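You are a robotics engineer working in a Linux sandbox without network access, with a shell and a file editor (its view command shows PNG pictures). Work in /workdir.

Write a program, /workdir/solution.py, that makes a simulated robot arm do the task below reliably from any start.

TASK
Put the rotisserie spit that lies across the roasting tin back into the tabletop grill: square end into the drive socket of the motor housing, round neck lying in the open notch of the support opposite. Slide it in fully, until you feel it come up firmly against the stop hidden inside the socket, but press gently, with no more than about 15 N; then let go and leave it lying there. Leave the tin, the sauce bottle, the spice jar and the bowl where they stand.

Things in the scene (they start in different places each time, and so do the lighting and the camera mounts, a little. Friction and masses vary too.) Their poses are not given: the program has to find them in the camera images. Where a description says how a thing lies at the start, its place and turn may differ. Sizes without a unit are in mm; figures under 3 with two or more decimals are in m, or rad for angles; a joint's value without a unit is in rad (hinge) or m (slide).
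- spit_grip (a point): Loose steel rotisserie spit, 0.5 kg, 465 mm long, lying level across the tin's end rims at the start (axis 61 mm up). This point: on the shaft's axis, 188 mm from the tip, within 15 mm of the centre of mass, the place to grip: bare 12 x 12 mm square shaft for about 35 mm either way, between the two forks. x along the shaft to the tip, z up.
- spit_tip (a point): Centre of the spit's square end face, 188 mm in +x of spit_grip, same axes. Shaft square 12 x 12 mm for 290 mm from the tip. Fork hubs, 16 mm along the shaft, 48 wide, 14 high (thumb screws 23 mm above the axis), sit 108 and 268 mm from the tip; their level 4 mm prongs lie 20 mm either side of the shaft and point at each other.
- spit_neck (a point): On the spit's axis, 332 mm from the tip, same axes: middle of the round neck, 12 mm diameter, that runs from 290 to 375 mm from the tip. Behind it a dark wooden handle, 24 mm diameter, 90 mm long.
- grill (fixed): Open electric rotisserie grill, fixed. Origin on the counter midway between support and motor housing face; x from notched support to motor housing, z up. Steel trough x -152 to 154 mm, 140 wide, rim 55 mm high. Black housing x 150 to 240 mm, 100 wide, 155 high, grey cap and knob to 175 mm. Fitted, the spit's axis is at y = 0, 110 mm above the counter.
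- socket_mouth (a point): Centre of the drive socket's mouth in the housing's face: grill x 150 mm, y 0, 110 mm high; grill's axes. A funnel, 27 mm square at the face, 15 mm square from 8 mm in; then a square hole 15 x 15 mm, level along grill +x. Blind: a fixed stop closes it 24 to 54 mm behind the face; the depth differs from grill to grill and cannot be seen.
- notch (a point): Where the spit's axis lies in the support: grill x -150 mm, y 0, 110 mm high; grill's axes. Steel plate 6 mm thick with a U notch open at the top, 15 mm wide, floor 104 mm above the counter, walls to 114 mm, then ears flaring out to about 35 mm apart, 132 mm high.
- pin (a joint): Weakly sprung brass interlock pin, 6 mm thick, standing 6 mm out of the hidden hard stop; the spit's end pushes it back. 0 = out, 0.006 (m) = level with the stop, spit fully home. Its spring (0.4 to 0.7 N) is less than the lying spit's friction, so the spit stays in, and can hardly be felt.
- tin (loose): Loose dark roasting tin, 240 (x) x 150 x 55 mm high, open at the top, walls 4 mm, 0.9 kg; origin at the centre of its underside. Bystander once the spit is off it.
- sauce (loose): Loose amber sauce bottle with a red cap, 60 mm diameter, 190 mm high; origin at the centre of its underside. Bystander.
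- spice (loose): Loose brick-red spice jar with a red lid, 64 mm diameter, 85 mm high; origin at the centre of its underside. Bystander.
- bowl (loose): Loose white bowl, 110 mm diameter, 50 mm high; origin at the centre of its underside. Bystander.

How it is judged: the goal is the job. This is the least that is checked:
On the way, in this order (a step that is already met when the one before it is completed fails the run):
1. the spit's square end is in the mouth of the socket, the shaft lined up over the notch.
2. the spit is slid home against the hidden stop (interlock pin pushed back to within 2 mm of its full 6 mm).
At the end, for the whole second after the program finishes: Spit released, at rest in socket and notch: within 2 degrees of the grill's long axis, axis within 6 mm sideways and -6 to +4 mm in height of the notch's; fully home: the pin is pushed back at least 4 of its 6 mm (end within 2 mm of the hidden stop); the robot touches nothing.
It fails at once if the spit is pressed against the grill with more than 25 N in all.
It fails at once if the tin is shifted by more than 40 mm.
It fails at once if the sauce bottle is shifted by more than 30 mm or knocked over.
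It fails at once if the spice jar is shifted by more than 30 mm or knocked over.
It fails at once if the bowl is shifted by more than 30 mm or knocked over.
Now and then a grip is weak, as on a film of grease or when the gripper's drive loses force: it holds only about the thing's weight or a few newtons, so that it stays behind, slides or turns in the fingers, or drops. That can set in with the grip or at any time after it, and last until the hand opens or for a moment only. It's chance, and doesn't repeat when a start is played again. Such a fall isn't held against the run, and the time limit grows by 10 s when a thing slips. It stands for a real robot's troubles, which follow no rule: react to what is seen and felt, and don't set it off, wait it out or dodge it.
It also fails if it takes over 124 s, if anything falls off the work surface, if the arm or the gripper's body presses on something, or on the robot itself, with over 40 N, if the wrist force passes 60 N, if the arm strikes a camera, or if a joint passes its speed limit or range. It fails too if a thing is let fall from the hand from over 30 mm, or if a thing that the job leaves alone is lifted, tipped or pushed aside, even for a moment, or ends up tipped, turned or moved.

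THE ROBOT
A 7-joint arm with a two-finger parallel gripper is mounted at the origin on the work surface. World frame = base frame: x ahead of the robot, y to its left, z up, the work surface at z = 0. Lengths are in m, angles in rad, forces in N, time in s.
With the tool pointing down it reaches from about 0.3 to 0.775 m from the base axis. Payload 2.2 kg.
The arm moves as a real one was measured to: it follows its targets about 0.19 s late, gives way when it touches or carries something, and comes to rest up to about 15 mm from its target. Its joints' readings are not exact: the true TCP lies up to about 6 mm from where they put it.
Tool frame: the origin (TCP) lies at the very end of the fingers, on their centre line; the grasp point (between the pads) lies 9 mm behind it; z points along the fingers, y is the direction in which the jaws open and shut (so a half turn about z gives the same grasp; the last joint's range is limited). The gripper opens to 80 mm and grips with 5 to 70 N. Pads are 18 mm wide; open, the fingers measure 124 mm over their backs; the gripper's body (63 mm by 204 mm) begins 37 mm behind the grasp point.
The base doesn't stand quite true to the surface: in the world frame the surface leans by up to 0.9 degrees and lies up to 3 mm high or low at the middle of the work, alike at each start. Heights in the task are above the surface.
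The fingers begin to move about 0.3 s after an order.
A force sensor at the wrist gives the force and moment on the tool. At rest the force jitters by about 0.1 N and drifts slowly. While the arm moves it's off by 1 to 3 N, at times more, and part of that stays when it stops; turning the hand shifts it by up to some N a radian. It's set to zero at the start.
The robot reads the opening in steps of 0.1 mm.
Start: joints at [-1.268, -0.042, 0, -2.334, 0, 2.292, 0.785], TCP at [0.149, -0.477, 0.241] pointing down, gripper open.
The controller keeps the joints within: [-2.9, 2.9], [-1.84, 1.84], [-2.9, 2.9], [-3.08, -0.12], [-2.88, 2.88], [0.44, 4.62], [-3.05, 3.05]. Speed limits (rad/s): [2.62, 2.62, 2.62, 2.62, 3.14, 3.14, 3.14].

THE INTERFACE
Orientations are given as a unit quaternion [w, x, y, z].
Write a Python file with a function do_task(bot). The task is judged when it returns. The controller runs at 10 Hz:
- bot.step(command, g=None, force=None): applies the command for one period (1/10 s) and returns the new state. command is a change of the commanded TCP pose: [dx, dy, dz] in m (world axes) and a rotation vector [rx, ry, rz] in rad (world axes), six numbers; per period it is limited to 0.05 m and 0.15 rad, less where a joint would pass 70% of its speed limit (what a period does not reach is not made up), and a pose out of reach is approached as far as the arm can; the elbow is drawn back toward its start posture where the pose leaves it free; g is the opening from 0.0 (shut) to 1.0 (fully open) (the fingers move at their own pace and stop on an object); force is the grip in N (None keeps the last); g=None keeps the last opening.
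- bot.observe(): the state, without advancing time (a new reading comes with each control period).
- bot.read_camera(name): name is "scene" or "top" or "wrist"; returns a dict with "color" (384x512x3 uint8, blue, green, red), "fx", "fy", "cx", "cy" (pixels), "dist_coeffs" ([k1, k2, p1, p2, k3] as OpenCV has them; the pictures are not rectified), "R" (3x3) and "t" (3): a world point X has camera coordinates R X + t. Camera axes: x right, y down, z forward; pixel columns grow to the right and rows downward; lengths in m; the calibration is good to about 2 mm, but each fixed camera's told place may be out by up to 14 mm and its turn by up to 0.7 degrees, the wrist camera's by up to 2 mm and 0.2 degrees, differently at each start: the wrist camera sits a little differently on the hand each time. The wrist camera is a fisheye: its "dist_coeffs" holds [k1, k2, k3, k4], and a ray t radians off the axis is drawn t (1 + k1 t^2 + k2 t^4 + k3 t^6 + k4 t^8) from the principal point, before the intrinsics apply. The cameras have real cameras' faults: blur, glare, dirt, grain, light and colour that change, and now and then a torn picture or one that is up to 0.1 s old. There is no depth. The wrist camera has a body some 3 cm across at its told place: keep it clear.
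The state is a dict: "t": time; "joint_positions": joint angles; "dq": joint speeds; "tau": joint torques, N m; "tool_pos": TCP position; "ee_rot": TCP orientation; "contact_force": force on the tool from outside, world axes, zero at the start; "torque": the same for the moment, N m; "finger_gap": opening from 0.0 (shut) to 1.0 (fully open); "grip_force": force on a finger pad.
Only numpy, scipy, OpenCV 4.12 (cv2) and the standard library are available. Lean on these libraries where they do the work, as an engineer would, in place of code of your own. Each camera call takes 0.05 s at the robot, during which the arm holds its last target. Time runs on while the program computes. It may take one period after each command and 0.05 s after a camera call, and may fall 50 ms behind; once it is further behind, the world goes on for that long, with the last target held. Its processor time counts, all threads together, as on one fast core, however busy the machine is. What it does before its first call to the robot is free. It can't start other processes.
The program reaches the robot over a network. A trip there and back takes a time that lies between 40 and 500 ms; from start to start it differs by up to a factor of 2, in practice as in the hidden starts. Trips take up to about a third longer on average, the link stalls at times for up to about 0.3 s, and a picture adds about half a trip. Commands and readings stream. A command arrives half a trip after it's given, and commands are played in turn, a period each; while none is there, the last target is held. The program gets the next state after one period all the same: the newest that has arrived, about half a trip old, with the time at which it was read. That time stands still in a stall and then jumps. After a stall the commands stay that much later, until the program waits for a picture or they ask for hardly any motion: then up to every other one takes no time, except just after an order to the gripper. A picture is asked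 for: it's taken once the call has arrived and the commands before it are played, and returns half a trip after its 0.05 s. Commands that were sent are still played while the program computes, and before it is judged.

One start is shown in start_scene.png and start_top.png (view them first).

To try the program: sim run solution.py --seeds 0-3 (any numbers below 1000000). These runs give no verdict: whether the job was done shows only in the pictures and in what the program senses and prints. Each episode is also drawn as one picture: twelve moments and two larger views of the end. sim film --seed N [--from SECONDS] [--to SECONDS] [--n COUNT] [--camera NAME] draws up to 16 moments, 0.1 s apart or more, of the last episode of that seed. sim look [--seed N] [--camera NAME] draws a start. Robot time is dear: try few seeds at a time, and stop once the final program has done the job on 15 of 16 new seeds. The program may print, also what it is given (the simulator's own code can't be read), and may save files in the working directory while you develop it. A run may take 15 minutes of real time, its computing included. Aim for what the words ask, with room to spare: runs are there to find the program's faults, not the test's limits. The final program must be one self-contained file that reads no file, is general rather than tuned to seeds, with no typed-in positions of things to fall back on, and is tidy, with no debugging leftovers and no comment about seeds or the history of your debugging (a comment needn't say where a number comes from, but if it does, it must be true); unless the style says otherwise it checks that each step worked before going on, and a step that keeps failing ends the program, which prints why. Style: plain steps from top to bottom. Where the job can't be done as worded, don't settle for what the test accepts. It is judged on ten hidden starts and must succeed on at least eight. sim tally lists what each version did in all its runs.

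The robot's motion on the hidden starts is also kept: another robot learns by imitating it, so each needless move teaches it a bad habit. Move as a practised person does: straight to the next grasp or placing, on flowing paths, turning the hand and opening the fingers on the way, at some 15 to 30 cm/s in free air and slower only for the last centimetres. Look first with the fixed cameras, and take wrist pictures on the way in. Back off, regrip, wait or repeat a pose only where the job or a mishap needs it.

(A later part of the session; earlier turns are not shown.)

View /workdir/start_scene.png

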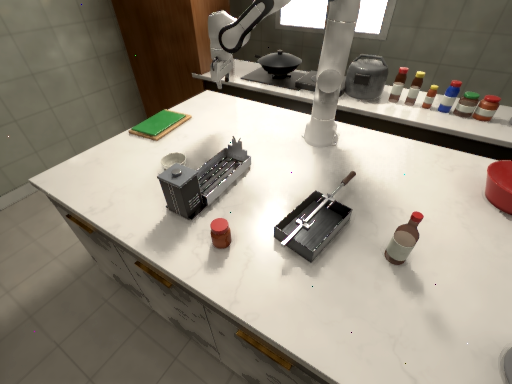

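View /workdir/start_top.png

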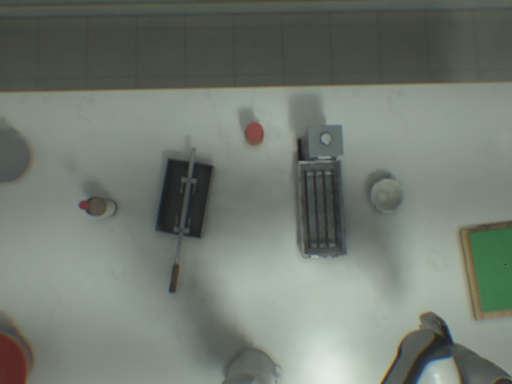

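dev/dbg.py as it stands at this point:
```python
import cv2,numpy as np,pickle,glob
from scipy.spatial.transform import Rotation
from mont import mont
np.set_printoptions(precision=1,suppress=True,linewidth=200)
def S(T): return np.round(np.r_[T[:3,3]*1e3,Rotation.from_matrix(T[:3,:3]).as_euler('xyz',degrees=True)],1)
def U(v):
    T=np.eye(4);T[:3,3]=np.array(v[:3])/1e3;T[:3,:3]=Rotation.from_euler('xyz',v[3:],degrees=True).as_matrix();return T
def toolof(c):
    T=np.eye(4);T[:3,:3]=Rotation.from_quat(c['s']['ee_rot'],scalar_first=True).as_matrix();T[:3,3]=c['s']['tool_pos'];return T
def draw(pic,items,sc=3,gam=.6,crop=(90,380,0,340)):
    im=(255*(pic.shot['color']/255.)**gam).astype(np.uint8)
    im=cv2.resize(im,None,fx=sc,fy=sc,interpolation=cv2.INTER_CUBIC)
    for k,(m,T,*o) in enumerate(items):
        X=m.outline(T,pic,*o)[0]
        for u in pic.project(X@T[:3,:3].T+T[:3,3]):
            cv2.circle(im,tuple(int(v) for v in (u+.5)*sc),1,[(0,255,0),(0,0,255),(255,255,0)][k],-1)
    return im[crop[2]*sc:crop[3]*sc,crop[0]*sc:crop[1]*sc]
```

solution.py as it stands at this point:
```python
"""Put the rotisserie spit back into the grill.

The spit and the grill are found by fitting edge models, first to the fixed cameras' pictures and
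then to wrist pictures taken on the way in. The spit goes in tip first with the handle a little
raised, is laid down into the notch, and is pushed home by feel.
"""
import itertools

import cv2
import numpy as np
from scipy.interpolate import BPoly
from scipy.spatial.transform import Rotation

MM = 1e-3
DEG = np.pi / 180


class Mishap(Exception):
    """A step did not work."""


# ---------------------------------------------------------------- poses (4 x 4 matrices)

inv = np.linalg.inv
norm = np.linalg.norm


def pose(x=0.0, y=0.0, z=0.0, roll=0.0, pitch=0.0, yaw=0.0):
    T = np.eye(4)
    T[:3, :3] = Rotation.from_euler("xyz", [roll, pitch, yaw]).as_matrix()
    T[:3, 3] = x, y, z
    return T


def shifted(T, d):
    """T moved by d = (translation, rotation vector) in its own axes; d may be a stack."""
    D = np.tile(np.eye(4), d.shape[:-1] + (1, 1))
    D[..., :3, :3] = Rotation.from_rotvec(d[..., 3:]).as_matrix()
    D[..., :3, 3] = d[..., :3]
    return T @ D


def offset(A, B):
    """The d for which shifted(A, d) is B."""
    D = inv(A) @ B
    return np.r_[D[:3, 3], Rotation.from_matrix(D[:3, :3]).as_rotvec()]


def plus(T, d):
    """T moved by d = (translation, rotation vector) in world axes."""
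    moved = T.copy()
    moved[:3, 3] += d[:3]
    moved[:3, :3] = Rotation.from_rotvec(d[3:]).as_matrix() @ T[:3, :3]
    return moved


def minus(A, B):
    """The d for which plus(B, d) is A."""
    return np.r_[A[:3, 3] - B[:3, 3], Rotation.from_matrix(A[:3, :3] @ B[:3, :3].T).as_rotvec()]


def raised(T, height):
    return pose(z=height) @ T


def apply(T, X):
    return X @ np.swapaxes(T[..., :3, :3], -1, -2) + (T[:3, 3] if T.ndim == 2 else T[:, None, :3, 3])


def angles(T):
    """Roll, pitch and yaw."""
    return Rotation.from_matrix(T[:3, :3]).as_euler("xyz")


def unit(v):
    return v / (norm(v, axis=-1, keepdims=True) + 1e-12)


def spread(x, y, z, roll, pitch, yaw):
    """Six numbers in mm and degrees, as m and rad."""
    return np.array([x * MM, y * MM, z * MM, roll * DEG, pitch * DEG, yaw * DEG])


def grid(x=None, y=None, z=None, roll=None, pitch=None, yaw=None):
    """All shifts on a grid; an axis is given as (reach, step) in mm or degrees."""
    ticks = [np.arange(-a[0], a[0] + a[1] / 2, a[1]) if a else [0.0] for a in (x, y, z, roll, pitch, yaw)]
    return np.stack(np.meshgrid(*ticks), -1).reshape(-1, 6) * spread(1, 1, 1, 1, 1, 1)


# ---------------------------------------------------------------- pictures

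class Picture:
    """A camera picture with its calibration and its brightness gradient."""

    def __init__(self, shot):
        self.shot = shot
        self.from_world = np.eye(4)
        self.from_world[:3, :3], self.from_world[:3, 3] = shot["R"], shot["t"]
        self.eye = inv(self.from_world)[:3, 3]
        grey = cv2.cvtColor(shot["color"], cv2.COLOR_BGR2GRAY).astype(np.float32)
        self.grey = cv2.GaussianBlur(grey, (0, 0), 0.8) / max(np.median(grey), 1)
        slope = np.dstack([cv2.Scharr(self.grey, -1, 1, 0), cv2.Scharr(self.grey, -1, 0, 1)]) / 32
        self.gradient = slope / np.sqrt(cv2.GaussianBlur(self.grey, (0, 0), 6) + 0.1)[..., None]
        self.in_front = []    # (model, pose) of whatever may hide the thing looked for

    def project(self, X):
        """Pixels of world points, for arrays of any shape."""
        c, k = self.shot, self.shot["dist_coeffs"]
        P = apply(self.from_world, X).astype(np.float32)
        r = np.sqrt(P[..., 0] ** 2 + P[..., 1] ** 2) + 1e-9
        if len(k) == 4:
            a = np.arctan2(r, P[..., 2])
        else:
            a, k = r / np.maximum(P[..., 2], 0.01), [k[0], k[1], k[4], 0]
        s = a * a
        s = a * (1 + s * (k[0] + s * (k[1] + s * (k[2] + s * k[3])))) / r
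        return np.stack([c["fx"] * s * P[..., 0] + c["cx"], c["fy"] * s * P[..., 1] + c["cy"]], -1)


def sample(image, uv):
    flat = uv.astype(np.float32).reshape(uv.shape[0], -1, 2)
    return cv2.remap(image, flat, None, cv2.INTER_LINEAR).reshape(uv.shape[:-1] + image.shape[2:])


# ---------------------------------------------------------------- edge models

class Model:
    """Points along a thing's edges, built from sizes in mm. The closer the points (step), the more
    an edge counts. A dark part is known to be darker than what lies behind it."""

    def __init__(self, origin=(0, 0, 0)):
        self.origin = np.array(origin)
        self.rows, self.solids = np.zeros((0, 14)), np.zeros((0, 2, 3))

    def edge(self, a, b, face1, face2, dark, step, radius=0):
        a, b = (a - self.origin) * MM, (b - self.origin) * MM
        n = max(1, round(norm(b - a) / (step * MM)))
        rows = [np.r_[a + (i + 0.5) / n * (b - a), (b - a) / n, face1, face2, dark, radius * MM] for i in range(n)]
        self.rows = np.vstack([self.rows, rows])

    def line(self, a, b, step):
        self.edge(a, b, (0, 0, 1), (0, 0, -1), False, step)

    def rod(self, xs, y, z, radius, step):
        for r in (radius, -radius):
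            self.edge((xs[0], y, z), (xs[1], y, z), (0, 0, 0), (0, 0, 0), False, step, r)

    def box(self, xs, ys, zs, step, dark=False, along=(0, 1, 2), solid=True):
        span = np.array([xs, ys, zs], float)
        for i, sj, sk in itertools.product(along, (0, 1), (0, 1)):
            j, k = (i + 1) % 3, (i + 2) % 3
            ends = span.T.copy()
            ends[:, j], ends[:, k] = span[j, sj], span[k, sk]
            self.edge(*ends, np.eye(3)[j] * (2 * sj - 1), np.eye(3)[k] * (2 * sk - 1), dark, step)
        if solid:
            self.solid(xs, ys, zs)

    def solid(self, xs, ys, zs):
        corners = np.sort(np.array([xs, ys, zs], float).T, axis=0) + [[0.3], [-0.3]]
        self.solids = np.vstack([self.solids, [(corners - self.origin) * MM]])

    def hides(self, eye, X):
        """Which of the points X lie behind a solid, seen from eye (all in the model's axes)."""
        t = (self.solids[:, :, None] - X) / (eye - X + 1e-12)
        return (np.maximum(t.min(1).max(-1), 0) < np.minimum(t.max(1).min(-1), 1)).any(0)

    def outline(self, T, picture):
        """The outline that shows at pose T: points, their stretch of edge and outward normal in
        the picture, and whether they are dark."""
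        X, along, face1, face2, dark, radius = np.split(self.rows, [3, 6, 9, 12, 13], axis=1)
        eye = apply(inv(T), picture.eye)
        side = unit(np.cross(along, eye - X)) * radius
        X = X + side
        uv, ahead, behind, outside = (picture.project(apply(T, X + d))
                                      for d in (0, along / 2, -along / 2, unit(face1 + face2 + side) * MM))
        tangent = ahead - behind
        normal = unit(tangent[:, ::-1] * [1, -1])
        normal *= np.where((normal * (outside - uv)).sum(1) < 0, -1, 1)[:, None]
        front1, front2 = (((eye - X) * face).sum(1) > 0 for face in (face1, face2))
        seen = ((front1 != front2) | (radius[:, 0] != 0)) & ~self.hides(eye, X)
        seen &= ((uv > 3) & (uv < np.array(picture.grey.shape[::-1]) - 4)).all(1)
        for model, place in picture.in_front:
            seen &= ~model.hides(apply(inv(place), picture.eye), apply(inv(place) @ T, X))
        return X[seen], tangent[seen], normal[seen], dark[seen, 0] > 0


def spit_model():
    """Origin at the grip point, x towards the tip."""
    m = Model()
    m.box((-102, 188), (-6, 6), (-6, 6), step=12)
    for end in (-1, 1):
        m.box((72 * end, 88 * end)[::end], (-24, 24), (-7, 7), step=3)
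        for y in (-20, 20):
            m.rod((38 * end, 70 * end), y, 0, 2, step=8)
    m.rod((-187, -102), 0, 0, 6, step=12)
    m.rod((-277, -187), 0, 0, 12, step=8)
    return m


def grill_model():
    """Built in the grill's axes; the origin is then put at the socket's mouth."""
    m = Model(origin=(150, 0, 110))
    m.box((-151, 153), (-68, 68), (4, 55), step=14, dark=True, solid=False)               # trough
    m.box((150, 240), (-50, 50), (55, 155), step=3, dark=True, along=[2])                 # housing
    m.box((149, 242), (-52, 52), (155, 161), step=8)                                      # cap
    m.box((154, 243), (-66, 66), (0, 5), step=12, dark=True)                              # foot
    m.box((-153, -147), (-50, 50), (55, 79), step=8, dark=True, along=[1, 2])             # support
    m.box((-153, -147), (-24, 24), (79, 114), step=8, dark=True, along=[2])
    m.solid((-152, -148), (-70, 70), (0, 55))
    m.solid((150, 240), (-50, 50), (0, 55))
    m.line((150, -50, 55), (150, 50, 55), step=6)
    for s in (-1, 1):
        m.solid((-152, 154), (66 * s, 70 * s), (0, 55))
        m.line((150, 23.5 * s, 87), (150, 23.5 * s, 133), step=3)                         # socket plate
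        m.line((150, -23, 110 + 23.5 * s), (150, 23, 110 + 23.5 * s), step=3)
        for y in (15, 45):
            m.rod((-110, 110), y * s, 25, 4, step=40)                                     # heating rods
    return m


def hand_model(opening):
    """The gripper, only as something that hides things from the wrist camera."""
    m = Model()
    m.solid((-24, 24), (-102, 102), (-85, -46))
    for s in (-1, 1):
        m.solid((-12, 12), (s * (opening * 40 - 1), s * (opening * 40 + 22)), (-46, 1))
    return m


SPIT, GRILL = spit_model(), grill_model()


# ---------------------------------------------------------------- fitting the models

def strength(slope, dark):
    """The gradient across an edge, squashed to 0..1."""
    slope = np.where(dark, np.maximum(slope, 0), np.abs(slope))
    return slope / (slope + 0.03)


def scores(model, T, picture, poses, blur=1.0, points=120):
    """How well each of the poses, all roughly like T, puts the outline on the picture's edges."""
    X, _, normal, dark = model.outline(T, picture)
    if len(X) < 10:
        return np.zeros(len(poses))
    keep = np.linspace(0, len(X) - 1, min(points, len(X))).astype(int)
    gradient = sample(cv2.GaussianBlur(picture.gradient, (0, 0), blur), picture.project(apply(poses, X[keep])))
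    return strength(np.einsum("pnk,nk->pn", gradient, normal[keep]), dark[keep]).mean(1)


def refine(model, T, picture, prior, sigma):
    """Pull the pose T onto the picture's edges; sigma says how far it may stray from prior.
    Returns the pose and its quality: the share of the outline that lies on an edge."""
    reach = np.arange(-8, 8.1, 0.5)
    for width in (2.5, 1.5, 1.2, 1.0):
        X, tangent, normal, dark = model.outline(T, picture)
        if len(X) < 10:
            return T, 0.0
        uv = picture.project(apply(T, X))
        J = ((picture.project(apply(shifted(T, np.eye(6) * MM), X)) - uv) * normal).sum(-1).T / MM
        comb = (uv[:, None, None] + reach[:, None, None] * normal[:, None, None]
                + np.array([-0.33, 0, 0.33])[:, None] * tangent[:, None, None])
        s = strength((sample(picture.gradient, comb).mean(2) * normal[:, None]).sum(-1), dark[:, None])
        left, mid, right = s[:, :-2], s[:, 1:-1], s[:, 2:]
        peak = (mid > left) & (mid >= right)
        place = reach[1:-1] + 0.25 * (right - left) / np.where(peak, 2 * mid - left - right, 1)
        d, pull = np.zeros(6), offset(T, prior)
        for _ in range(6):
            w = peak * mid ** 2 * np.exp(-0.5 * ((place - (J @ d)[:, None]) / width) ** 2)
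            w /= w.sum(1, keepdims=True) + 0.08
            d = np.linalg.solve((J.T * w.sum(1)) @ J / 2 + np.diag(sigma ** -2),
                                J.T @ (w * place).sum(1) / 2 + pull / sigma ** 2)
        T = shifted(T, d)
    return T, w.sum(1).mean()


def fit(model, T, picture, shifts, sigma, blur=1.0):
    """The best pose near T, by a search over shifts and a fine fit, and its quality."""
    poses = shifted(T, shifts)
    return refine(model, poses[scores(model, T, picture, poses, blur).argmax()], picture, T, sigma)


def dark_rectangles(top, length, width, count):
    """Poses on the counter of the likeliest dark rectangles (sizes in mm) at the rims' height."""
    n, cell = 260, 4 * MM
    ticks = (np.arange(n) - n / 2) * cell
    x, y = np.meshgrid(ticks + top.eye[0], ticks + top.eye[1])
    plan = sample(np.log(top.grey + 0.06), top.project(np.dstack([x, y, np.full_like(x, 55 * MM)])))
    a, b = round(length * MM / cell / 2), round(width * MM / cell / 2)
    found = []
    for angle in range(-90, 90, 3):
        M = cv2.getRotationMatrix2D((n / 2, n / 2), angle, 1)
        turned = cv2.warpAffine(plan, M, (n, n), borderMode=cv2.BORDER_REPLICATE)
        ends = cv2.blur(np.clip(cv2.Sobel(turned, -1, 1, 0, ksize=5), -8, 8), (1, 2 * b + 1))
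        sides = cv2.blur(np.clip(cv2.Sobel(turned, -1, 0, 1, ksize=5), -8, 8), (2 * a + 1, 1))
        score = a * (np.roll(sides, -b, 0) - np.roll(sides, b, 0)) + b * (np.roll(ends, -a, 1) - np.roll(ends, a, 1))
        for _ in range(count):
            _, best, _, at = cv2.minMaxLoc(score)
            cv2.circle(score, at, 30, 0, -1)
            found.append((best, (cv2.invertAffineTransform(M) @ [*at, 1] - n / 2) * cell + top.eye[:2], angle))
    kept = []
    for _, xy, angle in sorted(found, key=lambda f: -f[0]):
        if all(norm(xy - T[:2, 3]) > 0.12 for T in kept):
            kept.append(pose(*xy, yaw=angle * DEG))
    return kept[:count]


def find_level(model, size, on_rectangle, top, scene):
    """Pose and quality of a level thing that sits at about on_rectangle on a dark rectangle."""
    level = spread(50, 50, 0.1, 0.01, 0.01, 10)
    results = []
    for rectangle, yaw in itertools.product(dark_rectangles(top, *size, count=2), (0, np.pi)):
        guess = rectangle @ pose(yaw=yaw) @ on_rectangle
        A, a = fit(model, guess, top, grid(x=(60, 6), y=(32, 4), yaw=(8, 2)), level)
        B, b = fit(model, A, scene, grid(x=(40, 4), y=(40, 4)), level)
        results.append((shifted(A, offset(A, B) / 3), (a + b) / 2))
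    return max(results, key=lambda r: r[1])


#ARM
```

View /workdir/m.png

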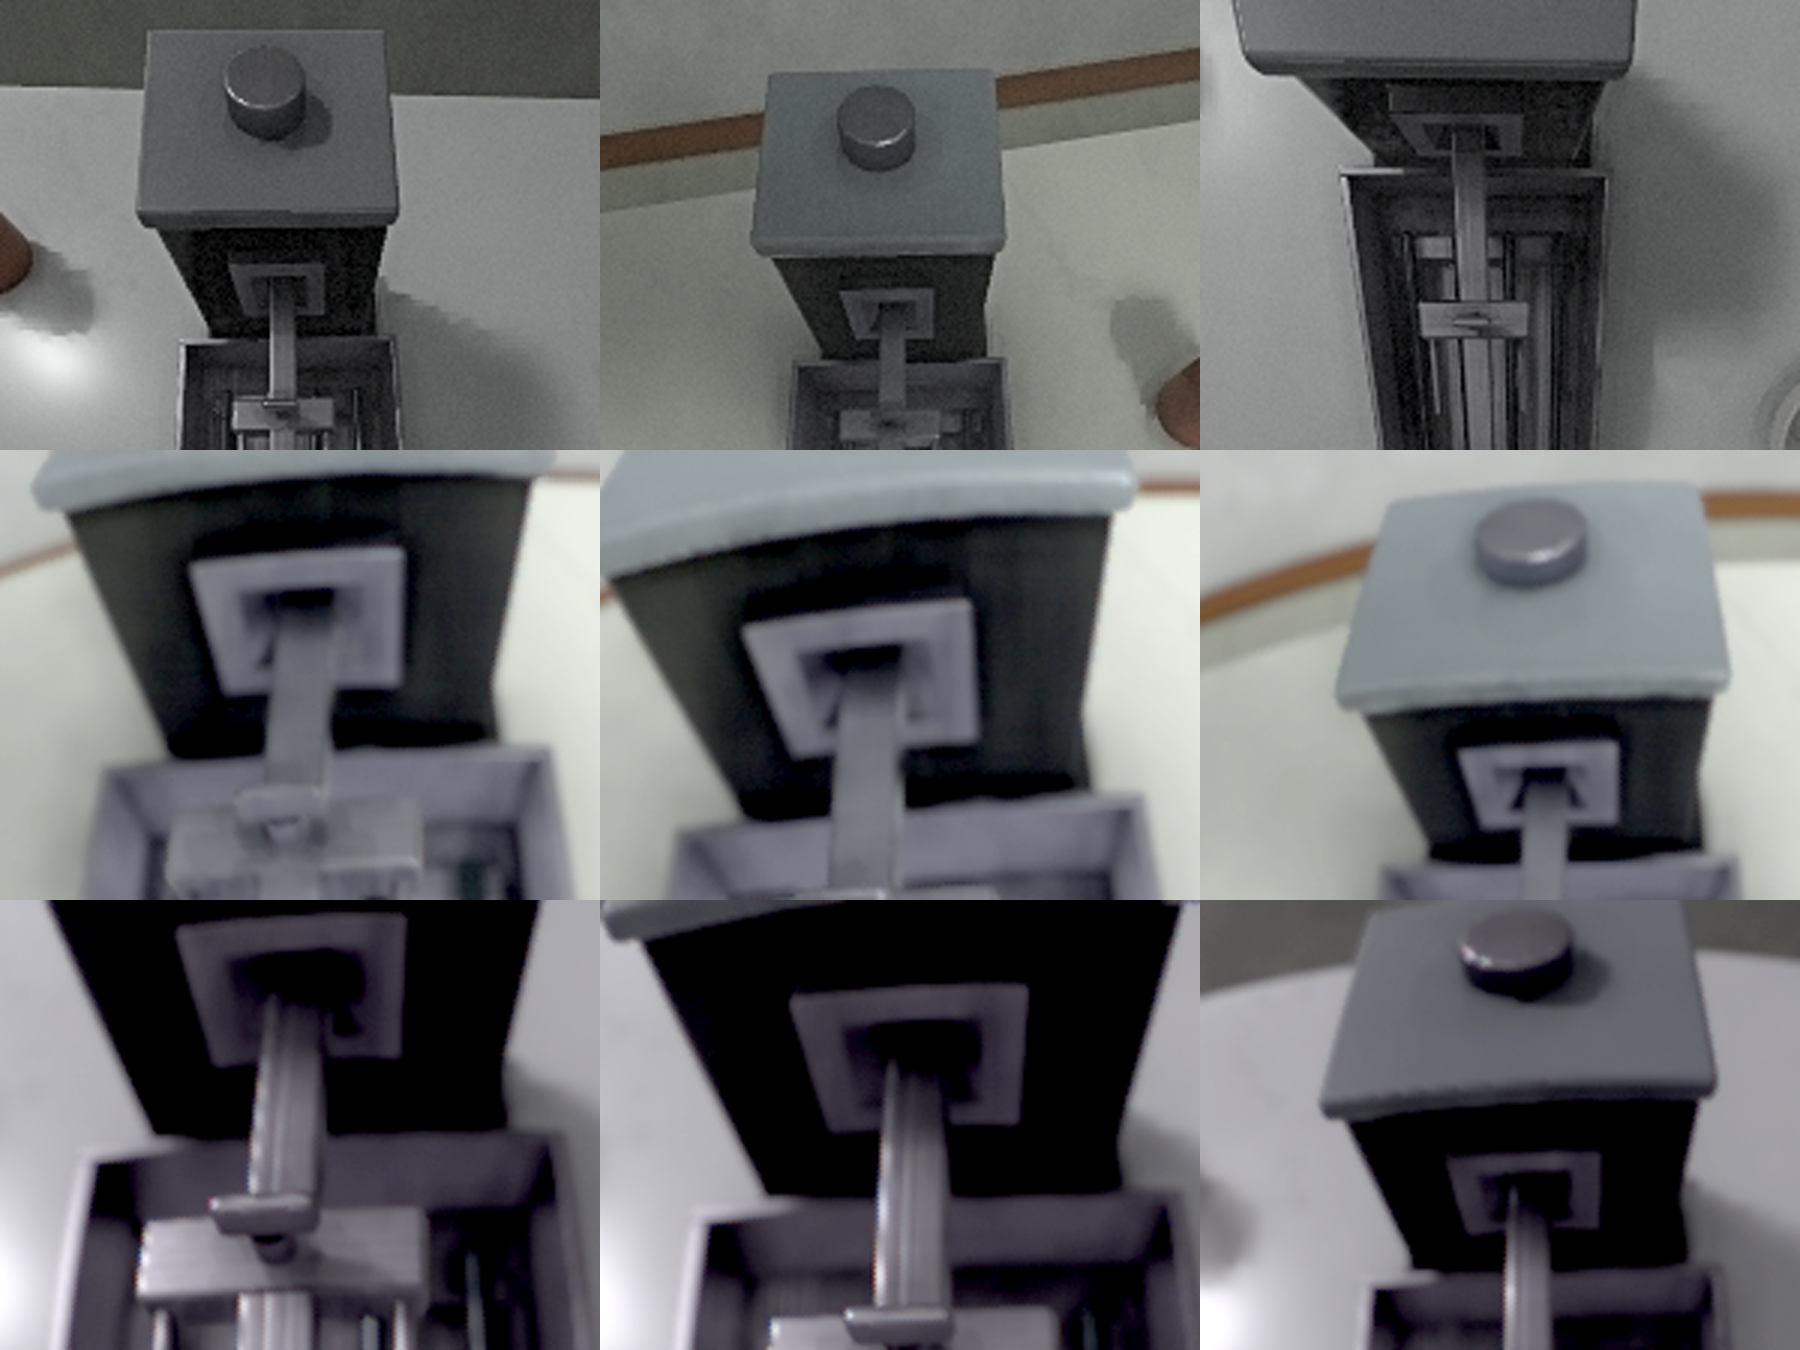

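```bash
cd /workdir; cat > dev/ba.py <<'E'
import sys;sys.path.insert(0,'dev')
from head import *
import head
from dbg import *
GR=pose(z=-.009,roll=np.pi)
PAR=dict(fx=155,hy=50,py=24,pz=24,cx0=152,cx1=243,cy=53,cz0=155,cz1=162,ty=68,tx0=151,tx1=153,wx=153,tz=55,ry1=15,ry2=45,rz=25,s1y=50,s1z=79,s2y=24,by=66,hx1=240)
def gm(P):
    p=type('P',(),P)
    m = Model(origin=(150, 0, 110))
    m.box((-p.tx0, p.tx1), (-p.ty, p.ty), (4, 55), step=14.3, dark=True, solid=False)
    m.box((p.fx, p.hx1), (-p.hy, p.hy), (55, 150), step=5.1, dark=True, along=[2],solid=False)
    m.box((p.cx0, p.cx1), (-p.cy, p.cy), (p.cz0, p.cz1), step=4.1)
    m.line((p.cx0,-48,p.cz0),(p.cx0,48,p.cz0),1e3) if 0 else 0
    m.box((160, 243), (-p.by, p.by), (0, 5), step=12.3, dark=True)
    m.box((-153, -147), (-p.s1y, p.s1y), (55, p.s1z), step=8.1, dark=True, along=[1, 2])
    m.box((-153, -147), (-p.s2y, p.s2y), (79, 114), step=8.1, dark=True, along=[2])
    m.solid((-152, -148), (-70, 70), (0, 55))
    m.solid((p.fx, p.hx1), (-p.hy, p.hy), (0, 155))
    m.line((p.wx, -50, 55.5), (p.wx, 50, 55.5), step=6)
    for s in (-1, 1):
        m.solid((-152, 154), (66 * s, 70 * s), (0, 55))
        m.line((150, p.py * s, 87), (150, p.py * s, 133), step=3)
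        m.line((150, -23, 110 + p.pz * s), (150, 23, 110 + p.pz * s), step=3)
        for y in (p.ry1, p.ry2): m.rod((-110, 110), y * s, p.rz, 4, step=40)
    return m
G0={1:[659,-210,105,.5,0,10.3],2:[680,201,112,.5,0,-9.2],3:[677,-238,108,.5,0,2.3],4:[732,245,112,.5,0,-9]}
V=[]
def add(f,seed,idx,held=None):
    P=[p for p in pickle.load(open(f,'rb'))['pics'] if p['name']=='wrist']
    for i in idx:
        c=P[i];p=Picture(c);T=toolof(c);p.in_front=[(hand_model(c['s']['finger_gap']),T)]
        if held is not None and c['s']['finger_gap']<.2: p.in_front.append((SPIT,T@held))
        elif held is not None: p.in_front.append((SPIT,U(G0[seed])@pose(-.15)))
        V.append([p,seed,U(G0[seed])])
e=sorted(glob.glob('data/e1*')); add(e[0],4,(3,4,7,9)); add(e[1],3,(3,4,7,9))
tl=inv(pose(pitch=-33*DEG)@pose(roll=np.pi)@pose(z=.009))
add('data/tilt/r_1799215917283606930.pkl',3,(1,3,4,5),tl);add('data/tilt/r_1799215917282891924.pkl',4,(1,3,4,5),tl)
for f,s in (('8575220',1),('7748392',2),('6705024',3),('0046556',4)): add(glob.glob(f'data/r_*{f}.pkl')[0],s,(1,3),GR@pose(-.005))
def allpts(m,T,p):
    X, along, f1, f2, dark, radius = np.split(m.rows, [3, 6, 9, 12, 13], axis=1)
    return X+unit(np.cross(along, apply(inv(T), p.eye) - X)) * radius
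m=gm(PAR)
for v in V:
    T,_=fit(m,v[2],v[0],grid(x=(8,2),y=(6,1.5),z=(6,2),yaw=(1,1)),spread(5,5,5,.5,.5,1),blur=1.5); v[2]=T
keys=[k for k in PAR if k not in('tz',)]; K=len(keys); P0=dict(PAR)
shared={s:U(g) for s,g in G0.items()}
for it,width in enumerate((3,3,2,2,2,1.5,1.5,1.5,1.2,1.2)):
    m=gm(PAR); ms=[gm({**PAR,k:PAR[k]+.002}) for k in keys]
    N=K+6*len(V)+24; H=np.zeros((N,N)); b=np.zeros(N)
    for j,(p,s,T) in enumerate(V):
        X,tan,nor,dark=m.outline(T,p); A=allpts(m,T,p); idx=[np.argmin(norm(A-x,axis=1)) for x in X]
        uv=p.project(apply(T,X))
        J=np.zeros((len(X),N))
        Jp=((p.project(apply(shifted(T,np.eye(6)*MM),X))-uv)*nor).sum(-1).T/MM
        J[:,K+6*j:K+6*j+6]=Jp
        for k,mm in enumerate(ms): J[:,k]=((allpts(mm,T,p)[idx]-X)/.002*Jp[:,:3]).sum(1)
        reach=np.arange(-9,9.1,.25)
        sl=strength((sample(p.gradient,uv[:,None]+reach[:,None]*nor[:,None])*nor[:,None]).sum(-1),dark[:,None])
        mid=sl[:,1:-1];pk=(mid>sl[:,:-2])&(mid>=sl[:,2:]);pl=reach[1:-1]
        w=pk*mid**2*np.exp(-.5*(pl/width)**2);w/=w.sum(1,keepdims=True)+.08
        H+=(J.T*w.sum(1))@J/3;b+=J.T@(w*pl).sum(1)/3
        L=np.zeros((6,N));L[:,K+6*j:K+6*j+6]=np.eye(6);o=K+6*len(V)+6*(s-1);L[:,o:o+6]=-np.eye(6)
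        W=spread(1.5,1.5,1.5,.3,.3,.3)**-2;H+=(L.T*W)@L;b+=(L.T*W)@offset(T,shared[s])
    for k,key in enumerate(keys): H[k,k]+=1/25;b[k]+=(P0[key]-PAR[key])/25
    d=np.linalg.solve(H+1e-6*np.eye(N),b)
    for k,key in enumerate(keys): PAR[key]+=d[k]
    for j,v in enumerate(V): v[2]=shifted(v[2],d[K+6*j:K+6*j+6])
    for s in shared: o=K+6*len(V)+6*(s-1);shared[s]=shifted(shared[s],d[o:o+6])
    print({k:round(float(v),1) for k,v in PAR.items()})
for v in V: print(v[1],S(v[2]))
for s in shared: print(s,S(shared[s]))
m=gm(PAR)
mont([draw(V[i][0],[(m,V[i][2])],crop=(100,340,0,200)) for i in (0,2,10,11,14,15,16,18,20,22,17,23)],'m.png',3)
E
python3 dev/ba.py
```

View /workdir/m.png

```text
{'fx': 157.5, 'hy': 50.3, 'py': 22.8, 'pz': 22.8, 'cx0': 152.7, 'cx1': 245.3, 'cy': 52.0, 'cz0': 153.3, 'cz1': 161.8, 'ty': 66.8, 'tx0': 150.9, 'tx1': 152.4, 'wx': 151.5, 'tz': 55.0, 'ry1': 14.9, 'ry2': 44.2, 'rz': 24.2, 's1y': 48.7, 's1z': 77.9, 's2y': 23.4, 'by': 65.6, 'hx1': 239.5}
{'fx': 158.2, 'hy': 50.3, 'py': 22.5, 'pz': 22.5, 'cx0': 152.9, 'cx1': 245.8, 'cy': 51.8, 'cz0': 153.0, 'cz1': 161.5, 'ty': 66.5, 'tx0': 151.5, 'tx1': 151.4, 'wx': 151.0, 'tz': 55.0, 'ry1': 15.0, 'ry2': 43.9, 'rz': 23.4, 's1y': 48.6, 's1z': 78.3, 's2y': 23.3, 'by': 65.6, 'hx1': 240.7}
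{'fx': 158.4, 'hy': 50.0, 'py': 22.5, 'pz': 22.7, 'cx0': 152.7, 'cx1': 245.5, 'cy': 51.6, 'cz0': 152.7, 'cz1': 161.1, 'ty': 66.4, 'tx0': 152.0, 'tx1': 149.6, 'wx': 150.5, 'tz': 55.0, 'ry1': 15.0, 'ry2': 43.9, 'rz': 23.6, 's1y': 48.7, 's1z': 78.8, 's2y': 23.6, 'by': 65.3, 'hx1': 241.8}
{'fx': 158.6, 'hy': 50.0, 'py': 22.5, 'pz': 22.7, 'cx0': 152.6, 'cx1': 245.4, 'cy': 51.6, 'cz0': 152.7, 'cz1': 161.0, 'ty': 66.4, 'tx0': 152.1, 'tx1': 148.2, 'wx': 150.4, 'tz': 55.0, 'ry1': 15.1, 'ry2': 43.8, 'rz': 23.9, 's1y': 48.8, 's1z': 78.7, 's2y': 23.7, 'by': 65.3, 'hx1': 241.7}
{'fx': 158.7, 'hy': 50.0, 'py': 22.5, 'pz': 22.7, 'cx0': 152.5, 'cx1': 245.3, 'cy': 51.5, 'cz0': 152.6, 'cz1': 161.0, 'ty': 66.4, 'tx0': 152.2, 'tx1': 147.1, 'wx': 150.3, 'tz': 55.0, 'ry1': 15.1, 'ry2': 43.8, 'rz': 24.1, 's1y': 48.7, 's1z': 78.7, 's2y': 23.8, 'by': 65.3, 'hx1': 241.9}
{'fx': 158.6, 'hy': 49.9, 'py': 22.6, 'pz': 22.7, 'cx0': 152.2, 'cx1': 245.2, 'cy': 51.6, 'cz0': 152.7, 'cz1': 161.1, 'ty': 66.3, 'tx0': 152.2, 'tx1': 146.7, 'wx': 150.3, 'tz': 55.0, 'ry1': 15.2, 'ry2': 43.9, 'rz': 24.1, 's1y': 48.8, 's1z': 78.9, 's2y': 23.8, 'by': 65.3, 'hx1': 241.8}
{'fx': 158.6, 'hy': 49.9, 'py': 22.6, 'pz': 22.7, 'cx0': 152.0, 'cx1': 245.0, 'cy': 51.6, 'cz0': 152.9, 'cz1': 161.3, 'ty': 66.3, 'tx0': 152.3, 'tx1': 146.4, 'wx': 150.2, 'tz': 55.0, 'ry1': 15.2, 'ry2': 44.0, 'rz': 24.1, 's1y': 48.8, 's1z': 79.0, 's2y': 23.7, 'by': 65.4, 'hx1': 241.8}
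{'fx': 158.6, 'hy': 49.9, 'py': 22.6, 'pz': 22.7, 'cx0': 151.8, 'cx1': 244.8, 'cy': 51.5, 'cz0': 153.0, 'cz1': 161.4, 'ty': 66.2, 'tx0': 152.2, 'tx1': 146.2, 'wx': 150.3, 'tz': 55.0, 'ry1': 15.2, 'ry2': 44.1, 'rz': 24.1, 's1y': 48.8, 's1z': 78.8, 's2y': 23.7, 'by': 65.5, 'hx1': 241.5}
{'fx': 158.5, 'hy': 50.0, 'py': 22.6, 'pz': 22.8, 'cx0': 151.5, 'cx1': 244.6, 'cy': 51.5, 'cz0': 153.3, 'cz1': 161.7, 'ty': 66.2, 'tx0': 152.2, 'tx1': 146.2, 'wx': 150.3, 'tz': 55.0, 'ry1': 15.2, 'ry2': 44.2, 'rz': 24.0, 's1y': 48.8, 's1z': 79.2, 's2y': 23.7, 'by': 65.5, 'hx1': 241.5}
{'fx': 158.6, 'hy': 49.9, 'py': 22.6, 'pz': 22.8, 'cx0': 151.3, 'cx1': 244.4, 'cy': 51.5, 'cz0': 153.4, 'cz1': 161.8, 'ty': 66.1, 'tx0': 151.8, 'tx1': 146.3, 'wx': 150.4, 'tz': 55.0, 'ry1': 15.2, 'ry2': 44.3, 'rz': 23.9, 's1y': 48.8, 's1z': 78.7, 's2y': 23.7, 'by': 65.5, 'hx1': 241.2}
4 [730.8 240.9 112.1   0.6  -0.8  -9.1]
4 [732.3 243.3 113.4   0.8  -0.6  -9.1]
4 [728.6 246.1 111.8   0.5  -0.   -9.1]
4 [732.  241.4 113.    0.3  -0.5  -9.2]
3 [ 676.1 -239.9  109.     0.4    0.2    2.3]
3 [ 678.6 -238.3  108.9    0.3    0.1    2.5]
3 [ 673.9 -240.7  105.8    0.1    0.3    2.1]
3 [ 677.  -240.   110.3   -0.1   -0.1    2.4]
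3 [ 675.9 -231.9  108.3    0.3    0.1    2.3]
3 [ 674.5 -233.1  108.9    0.4    0.2    2.4]
3 [ 674.1 -233.5  108.8    0.5    0.1    2.5]
3 [ 673.5 -232.8  107.7    0.6    0.     2.6]
4 [730.3 238.  112.9   0.6  -0.2  -9.8]
4 [728.4 237.4 114.3   0.4  -0.1  -9.6]
4 [728.4 237.1 113.5   0.1  -0.3  -9.1]
4 [728.3 235.6 112.    0.2  -0.2  -9.3]
1 [ 656.6 -211.6  111.5    0.4   -1.4   10.4]
1 [ 655.6 -211.1  110.3    0.3   -1.5   10.7]
2 [684.8 198.  114.8   1.4  -1.1  -9.3]
2 [686.3 197.5 116.2   1.5  -0.5  -9. ]
3 [ 677.1 -238.7  109.7    0.5   -0.1    2.7]
3 [ 677.2 -238.3  109.4    0.3   -0.1    2.4]
4 [731.3 242.4 113.5   0.7  -0.7  -9.2]
4 [731.5 242.1 112.7   0.6  -0.7  -9.1]
1 [ 656.1 -211.3  110.9    0.3   -1.4   10.6]
2 [685.6 197.8 115.5   1.5  -0.8  -9.2]
3 [ 675.8 -236.7  108.7    0.3    0.1    2.4]
4 [730.2 240.4 112.9   0.5  -0.4  -9.3]
```

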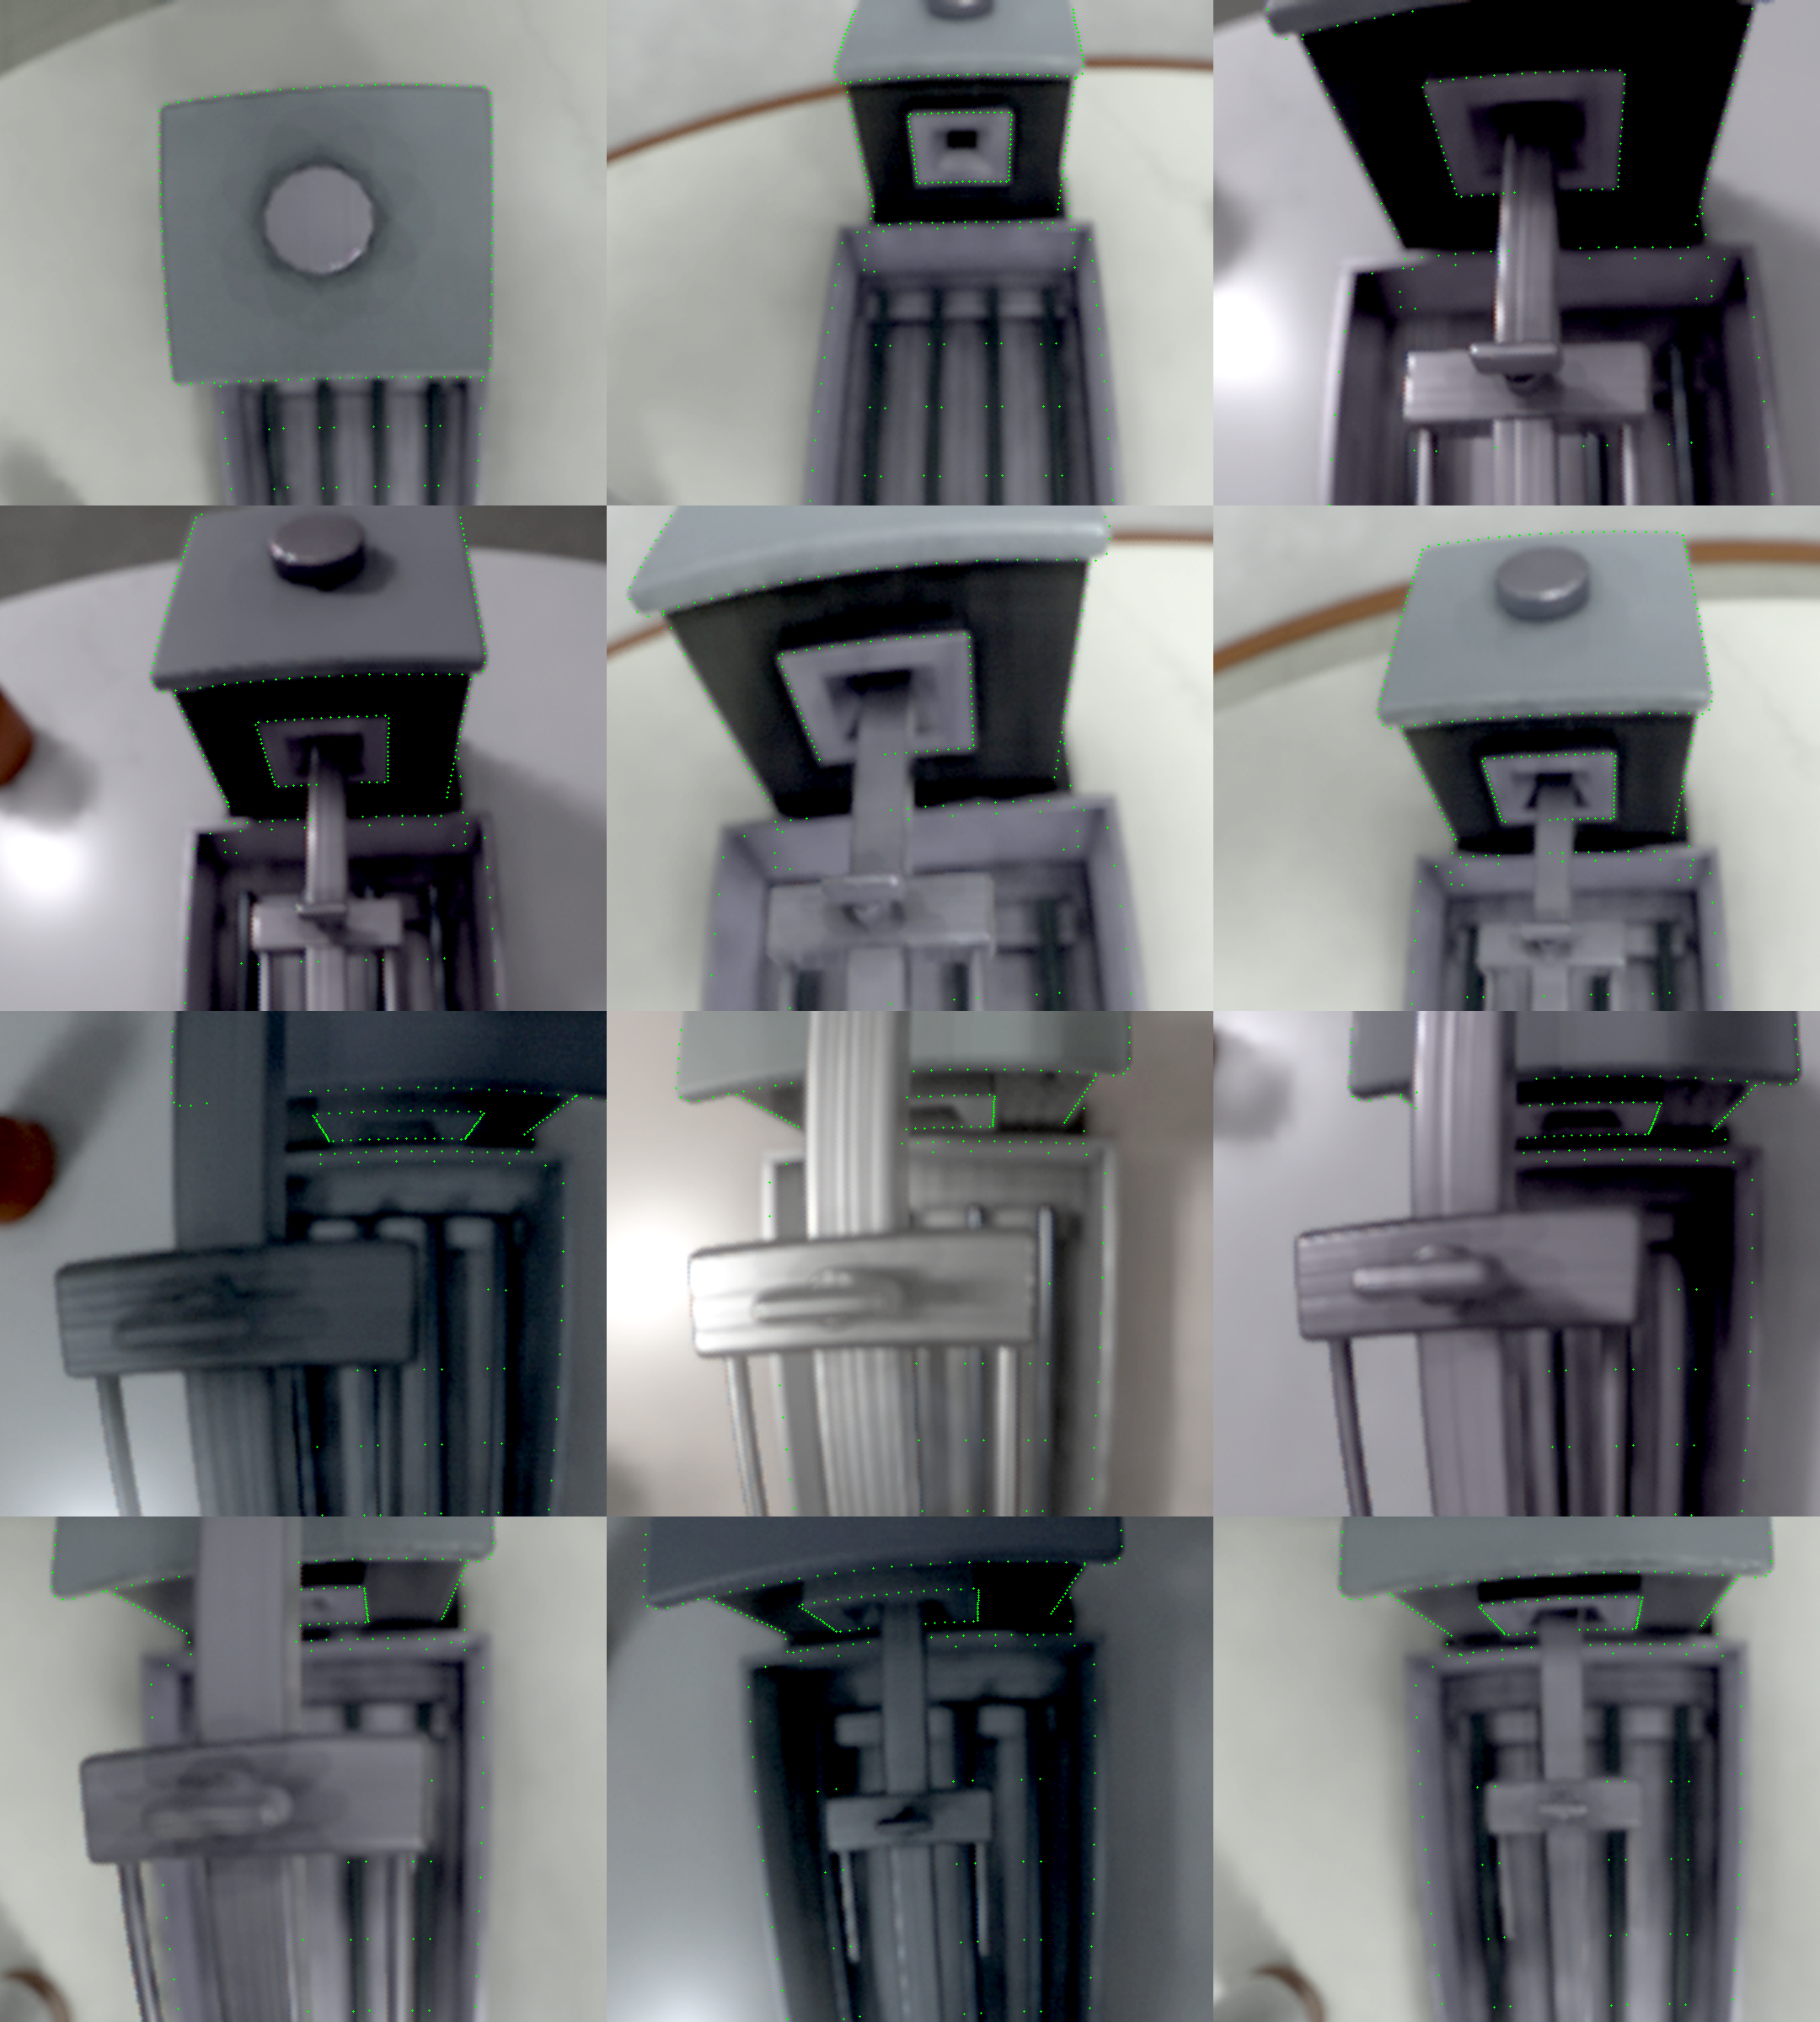

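```bash
cd /workdir; python3 - <<'E'
s=open('dev/head.py').read()
a=s.index('def grill_model');b=s.index('def hand_model')
s=s[:a]+'''def tin_model():
    """Origin in the middle of the tin, at the height of the axis of a spit that lies on it."""
    m = Model(origin=(0, 0, 61))
    m.box((-120, 120), (-75, 75), (0, 55), step=6, dark=True)
    return m


def grill_model():
    """Built in the grill's axes; the origin is then put at the socket's mouth."""
    m = Model(origin=(150, 0, 110))
    m.box((-152, 149), (-67, 67), (4, 55), step=14, dark=True, solid=False)               # trough
    m.box((158.5, 241), (-50, 50), (55, 153), step=6, dark=True, along=[2], solid=False)  # housing
    m.box((151.5, 244.5), (-51.5, 51.5), (153.5, 161.5), step=4)                          # cap
    m.box((160, 243), (-65.5, 65.5), (0, 5), step=12, dark=True)                          # foot
    m.box((-153, -147), (-49, 49), (55, 79), step=8, dark=True, along=[1, 2])             # support
    m.box((-153, -147), (-24, 24), (79, 114), step=8, dark=True, along=[2])
    m.solid((158.5, 241), (-50, 50), (0, 155))
    for s in (-1, 1):
        m.solid((-152, 150), (66 * s, 70 * s), (0, 55))                                   # trough walls
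        m.solid((147 * s, 151 * s), (-70, 70), (0, 55))
        m.line((150, 22.6 * s, 87), (150, 22.6 * s, 133), step=4)                         # socket block
        m.line((150, -23, 110 + 22.6 * s), (150, 23, 110 + 22.6 * s), step=4)
        for y in (15, 44.5):
            m.rod((-110, 110), y * s, 24, 4, step=30)                                     # heating rods
    return m


'''+s[b:]
s=s.replace("SPIT, GRILL = spit_model(), grill_model()","SPIT, TIN, GRILL = spit_model(), tin_model(), grill_model()")
open('dev/head.py','w').write(s)
E
cat > dev/t7.py <<'E'
import sys;sys.path.insert(0,'dev')
from head import *
from dbg import *
import time
GR=pose(z=-.009,roll=np.pi)
for f in sorted(glob.glob('data/v1/r_*'))+sorted(glob.glob('data/r_*')):
    d=pickle.load(open(f,'rb'));C=d['pics']
    top,sc=Picture(C[0]),Picture(C[1])
    spit,q=find_level(SPIT,(240,150),pose(x=-25*MM,z=61*MM),top,sc); sock,q2=find_level(GRILL,(380,140),pose(x=.11,z=.11),top,sc)
    print(f,S(spit),round(q,2),S(sock),round(q2,2))
    def P(c):
        p=Picture(c);p.in_front=[(hand_model(c['s']['finger_gap']),toolof(c))];return p
    p=P(C[2])
    s,q=fit(SPIT,spit,p,grid(x=(30,3),y=(30,2),yaw=(2,1)),spread(30,30,8,.3,.3,3))
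    tin,q2=fit(TIN,s@pose(.025),p,grid(x=(30,5),y=(24,3),yaw=(8,2)),spread(40,40,8,1,1,10),blur=2)
    print('  spit',S(s),round(q,2),'tin',S(tin),round(q2,2),'rel',S(inv(tin)@s))
    i=[k for k,l in enumerate(d['log']) if l[3]['finger_gap']<.16][0]; tg=toolof({'s':d['log'][i][3]})
    o=offset(tin,s)*[1,1,0,0,0,1]; s2=shifted(tin,o)
    h=shifted(GR,offset(tg@GR,s2)*[1,0,1,0,1,0])
    p=P(C[3]);T=toolof(C[3])
    for sg in (.3,5):
        a,q=fit(SPIT,T@h,p,grid(x=(8,1),y=(2,1),z=(5,1)),spread(4,1.5,4,.3,sg,.3)); print('  held',S(inv(GR)@h),S(inv(T@GR)@a),round(q,2))
    if 'v1' in f: continue
    for c in (C[3],C[-1]):
        p=P(c);p.in_front.append((SPIT,a if c is C[3] else g@pose(-.15)));t=time.time()
        g,q=fit(GRILL,sock,p,grid(x=(30,3),y=(30,2.5),z=(6,6)),spread(30,30,8,.7,.7,1),blur=2)
        g2,q2=fit(GRILL,g,p,grid(x=(4,1),y=(2,1),z=(8,2)),spread(9,9,8,.4,.4,1))
        print('  sock',S(g),round(q,2),S(g2),round(q2,2),round(time.time()-t,2))
E
python3 dev/t7.py
```

```text
data/v1/r_1799216064496701209.pkl [543.8 230.5  61.    0.   -0.   -4.3] 0.84 [ 650.7 -196.7  110.     0.    -0.    10.1] 0.7
  spit [554.3 223.7  65.5   0.1   0.2  -3.5] 0.69 tin [585.8 217.   63.4   0.1  -1.   -3. ] 0.86 rel [-31.8   5.1   2.5   0.    1.2  -0.5]
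  held [-4.8  0.   0.4 -0.  -1.2 -0. ] [-9.5  2.9  1.4  0.  -1.  -0.2] 0.81
  held [-4.8  0.   0.4 -0.  -1.2 -0. ] [-9.4  1.9  5.1  0.1  0.6  0. ] 0.84
data/v1/r_1799216064499942029.pkl [ 550.  -233.7   61.     0.    -0.    -9.7] 0.85 [683.2 201.8 110.    0.    0.   -9.3] 0.76
  spit [ 549.9 -243.9   60.1   -0.     0.1   -9.2] 0.8 tin [ 569.7 -249.1   57.2    0.5   -0.4   -9.1] 0.85 rel [-20.3   2.    3.1  -0.6   0.5  -0. ]
  held [-2.3  0.  -5.  -0.  -0.3 -0. ] [-5.3  0.9 -4.5 -0.  -0.3  0.1] 0.72
  held [-2.3  0.  -5.  -0.  -0.3 -0. ] [-5.4  0.9 -4.  -0.   0.3  0.1] 0.72
data/v1/r_1799216064501506849.pkl [ 492.8 -275.5   61.    -0.     0.   -10.1] 0.84 [714.  239.9 110.    0.   -0.  -10.2] 0.73
  spit [ 513.1 -279.3   57.     0.1    0.1   -8.8] 0.75 tin [ 531.7 -290.6   54.9    0.3   -0.5   -8.6] 0.84 rel [-20.    8.3   2.2  -0.2   0.6  -0.2]
  held [-0.6  0.  -5.9  0.  -1.1 -0. ] [-4.9  0.2 -6.3 -0.1 -1.2  0.1] 0.74
  held [-0.6  0.  -5.9  0.  -1.1 -0. ] [-4.8  0.2 -6.7 -0.1 -1.5  0. ] 0.74
data/v1/r_1799216064502323561.pkl [484.7 257.3  61.    0.    0.  -10.4] 0.84 [ 675.1 -240.7  110.    -0.    -0.     2. ] 0.73
  spit [487.4 265.8  61.7   0.2  -0.2 -10. ] 0.7 tin [513.  262.7  65.2  -0.1   0.  -10.1] 0.84 rel [-25.7  -1.5  -3.5   0.4  -0.3   0.1]
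  held [-2.5  0.   3.2 -0.   0.2  0. ] [ 0.6  2.1  2.8  0.1  0.2 -0.3] 0.75
  held [-2.5  0.   3.2 -0.   0.2  0. ] [ 0.5  0.7  7.1  0.1  2.1 -0. ] 0.75
data/r_1799216518636705024.pkl [484.7 257.3  61.    0.    0.  -10.4] 0.84 [ 675.1 -240.7  110.    -0.    -0.     2. ] 0.73
  spit [487.6 265.7  62.1   0.2  -0.2 -10. ] 0.7 tin [514.7 262.7  65.4  -0.5  -0.  -10.2] 0.85 rel [-27.1  -1.7  -3.4   0.7  -0.1   0.2]
  held [-5.2  0.  -1.6  0.   0.6 -0. ] [-2.8  2.3 -3.7  0.   0.6 -0.2] 0.78
  held [-5.2  0.  -1.6  0.   0.6 -0. ] [-2.9  2.2 -3.   0.   1.1 -0.2] 0.79
  sock [ 677.1 -238.7  110.5    0.8   -0.6    2.8] 0.65 [ 677.1 -238.7  110.6    1.    -0.7    2.9] 0.65 0.04
  sock [ 677.2 -238.4  109.6    0.2   -0.4    2.3] 0.7 [ 677.2 -238.4  109.6    0.3   -0.4    2.4] 0.7 0.04
data/r_1799216518637748392.pkl [ 550.  -233.7   61.     0.    -0.    -9.7] 0.85 [683.2 201.8 110.    0.    0.   -9.3] 0.76
  spit [ 550.1 -244.1   60.3   -0.     0.1   -9. ] 0.82 tin [ 569.8 -249.1   57.     0.4   -0.4   -9.1] 0.87 rel [-20.2   1.8   3.5  -0.5   0.5   0.1]
  held [-1.5  0.  -4.9 -0.  -1.3 -0. ] [-5.2 -0.7 -3.3  0.1 -1.2 -0.1] 0.83
  held [-1.5  0.  -4.9 -0.  -1.3 -0. ] [-5.3 -0.9 -1.8  0.1  0.   0.1] 0.84
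  sock [684.4 198.1 113.5   0.9  -0.4  -9.2] 0.64 [684.3 198.  113.9   1.1  -0.5  -9.1] 0.64 0.04
  sock [677.5 201.5 109.7   0.1  -0.1  -8.9] 0.67 [677.5 201.6 109.7   0.1  -0.1  -8.9] 0.67 0.04
data/r_1799216518638575220.pkl [543.8 230.5  61.    0.   -0.   -4.3] 0.84 [ 650.7 -196.7  110.     0.    -0.    10.1] 0.7
  spit [554.5 223.9  64.6   0.1   0.2  -3.7] 0.7 tin [585.9 217.2  63.3   0.   -1.   -3. ] 0.81 rel [-31.7   5.1   1.8   0.1   1.2  -0.6]
  held [-2.6  0.  -1.3  0.  -2.6  0. ] [-7.   3.4 -0.7  0.  -2.5 -0.1] 0.83
  held [-2.6  0.  -1.3  0.  -2.6  0. ] [-7.   3.   2.  -0.  -0.6  0.2] 0.85
  sock [ 655.7 -211.5  110.4    0.8   -0.7   10.5] 0.77 [ 655.8 -211.5  110.5    0.9   -0.8   10.6] 0.77 0.04
  sock [ 655.4 -210.8  107.2    0.1   -0.8   10.7] 0.74 [ 655.5 -210.8  107.4    0.2   -0.9   10.8] 0.74 0.04
data/r_1799216518640046556.pkl [ 492.8 -275.5   61.    -0.     0.   -10.1] 0.84 [714.  239.9 110.    0.   -0.  -10.2] 0.73
  spit [ 513.4 -279.4   56.9    0.1    0.1   -8.9] 0.76 tin [ 531.9 -290.6   54.8    0.3   -0.5   -8.6] 0.84 rel [-20.    8.3   2.2  -0.2   0.6  -0.2]
  held [-0.6  0.  -7.  -0.  -2.6  0. ] [-5.4  0.3 -7.6 -0.  -2.5  0. ] 0.76
  held [-0.6  0.  -7.  -0.  -2.6  0. ] [-5.7  0.1 -4.8  0.  -0.6  0.2] 0.78
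  sock [730.9 242.6 114.5   1.2  -0.5  -9.6] 0.69 [730.9 242.6 114.6   1.4  -0.6  -9.5] 0.69 0.04
  sock [731.7 242.1 112.    0.8  -0.9  -9. ] 0.73 [731.7 242.1 112.3   0.9  -1.   -8.9] 0.73 0.04
```

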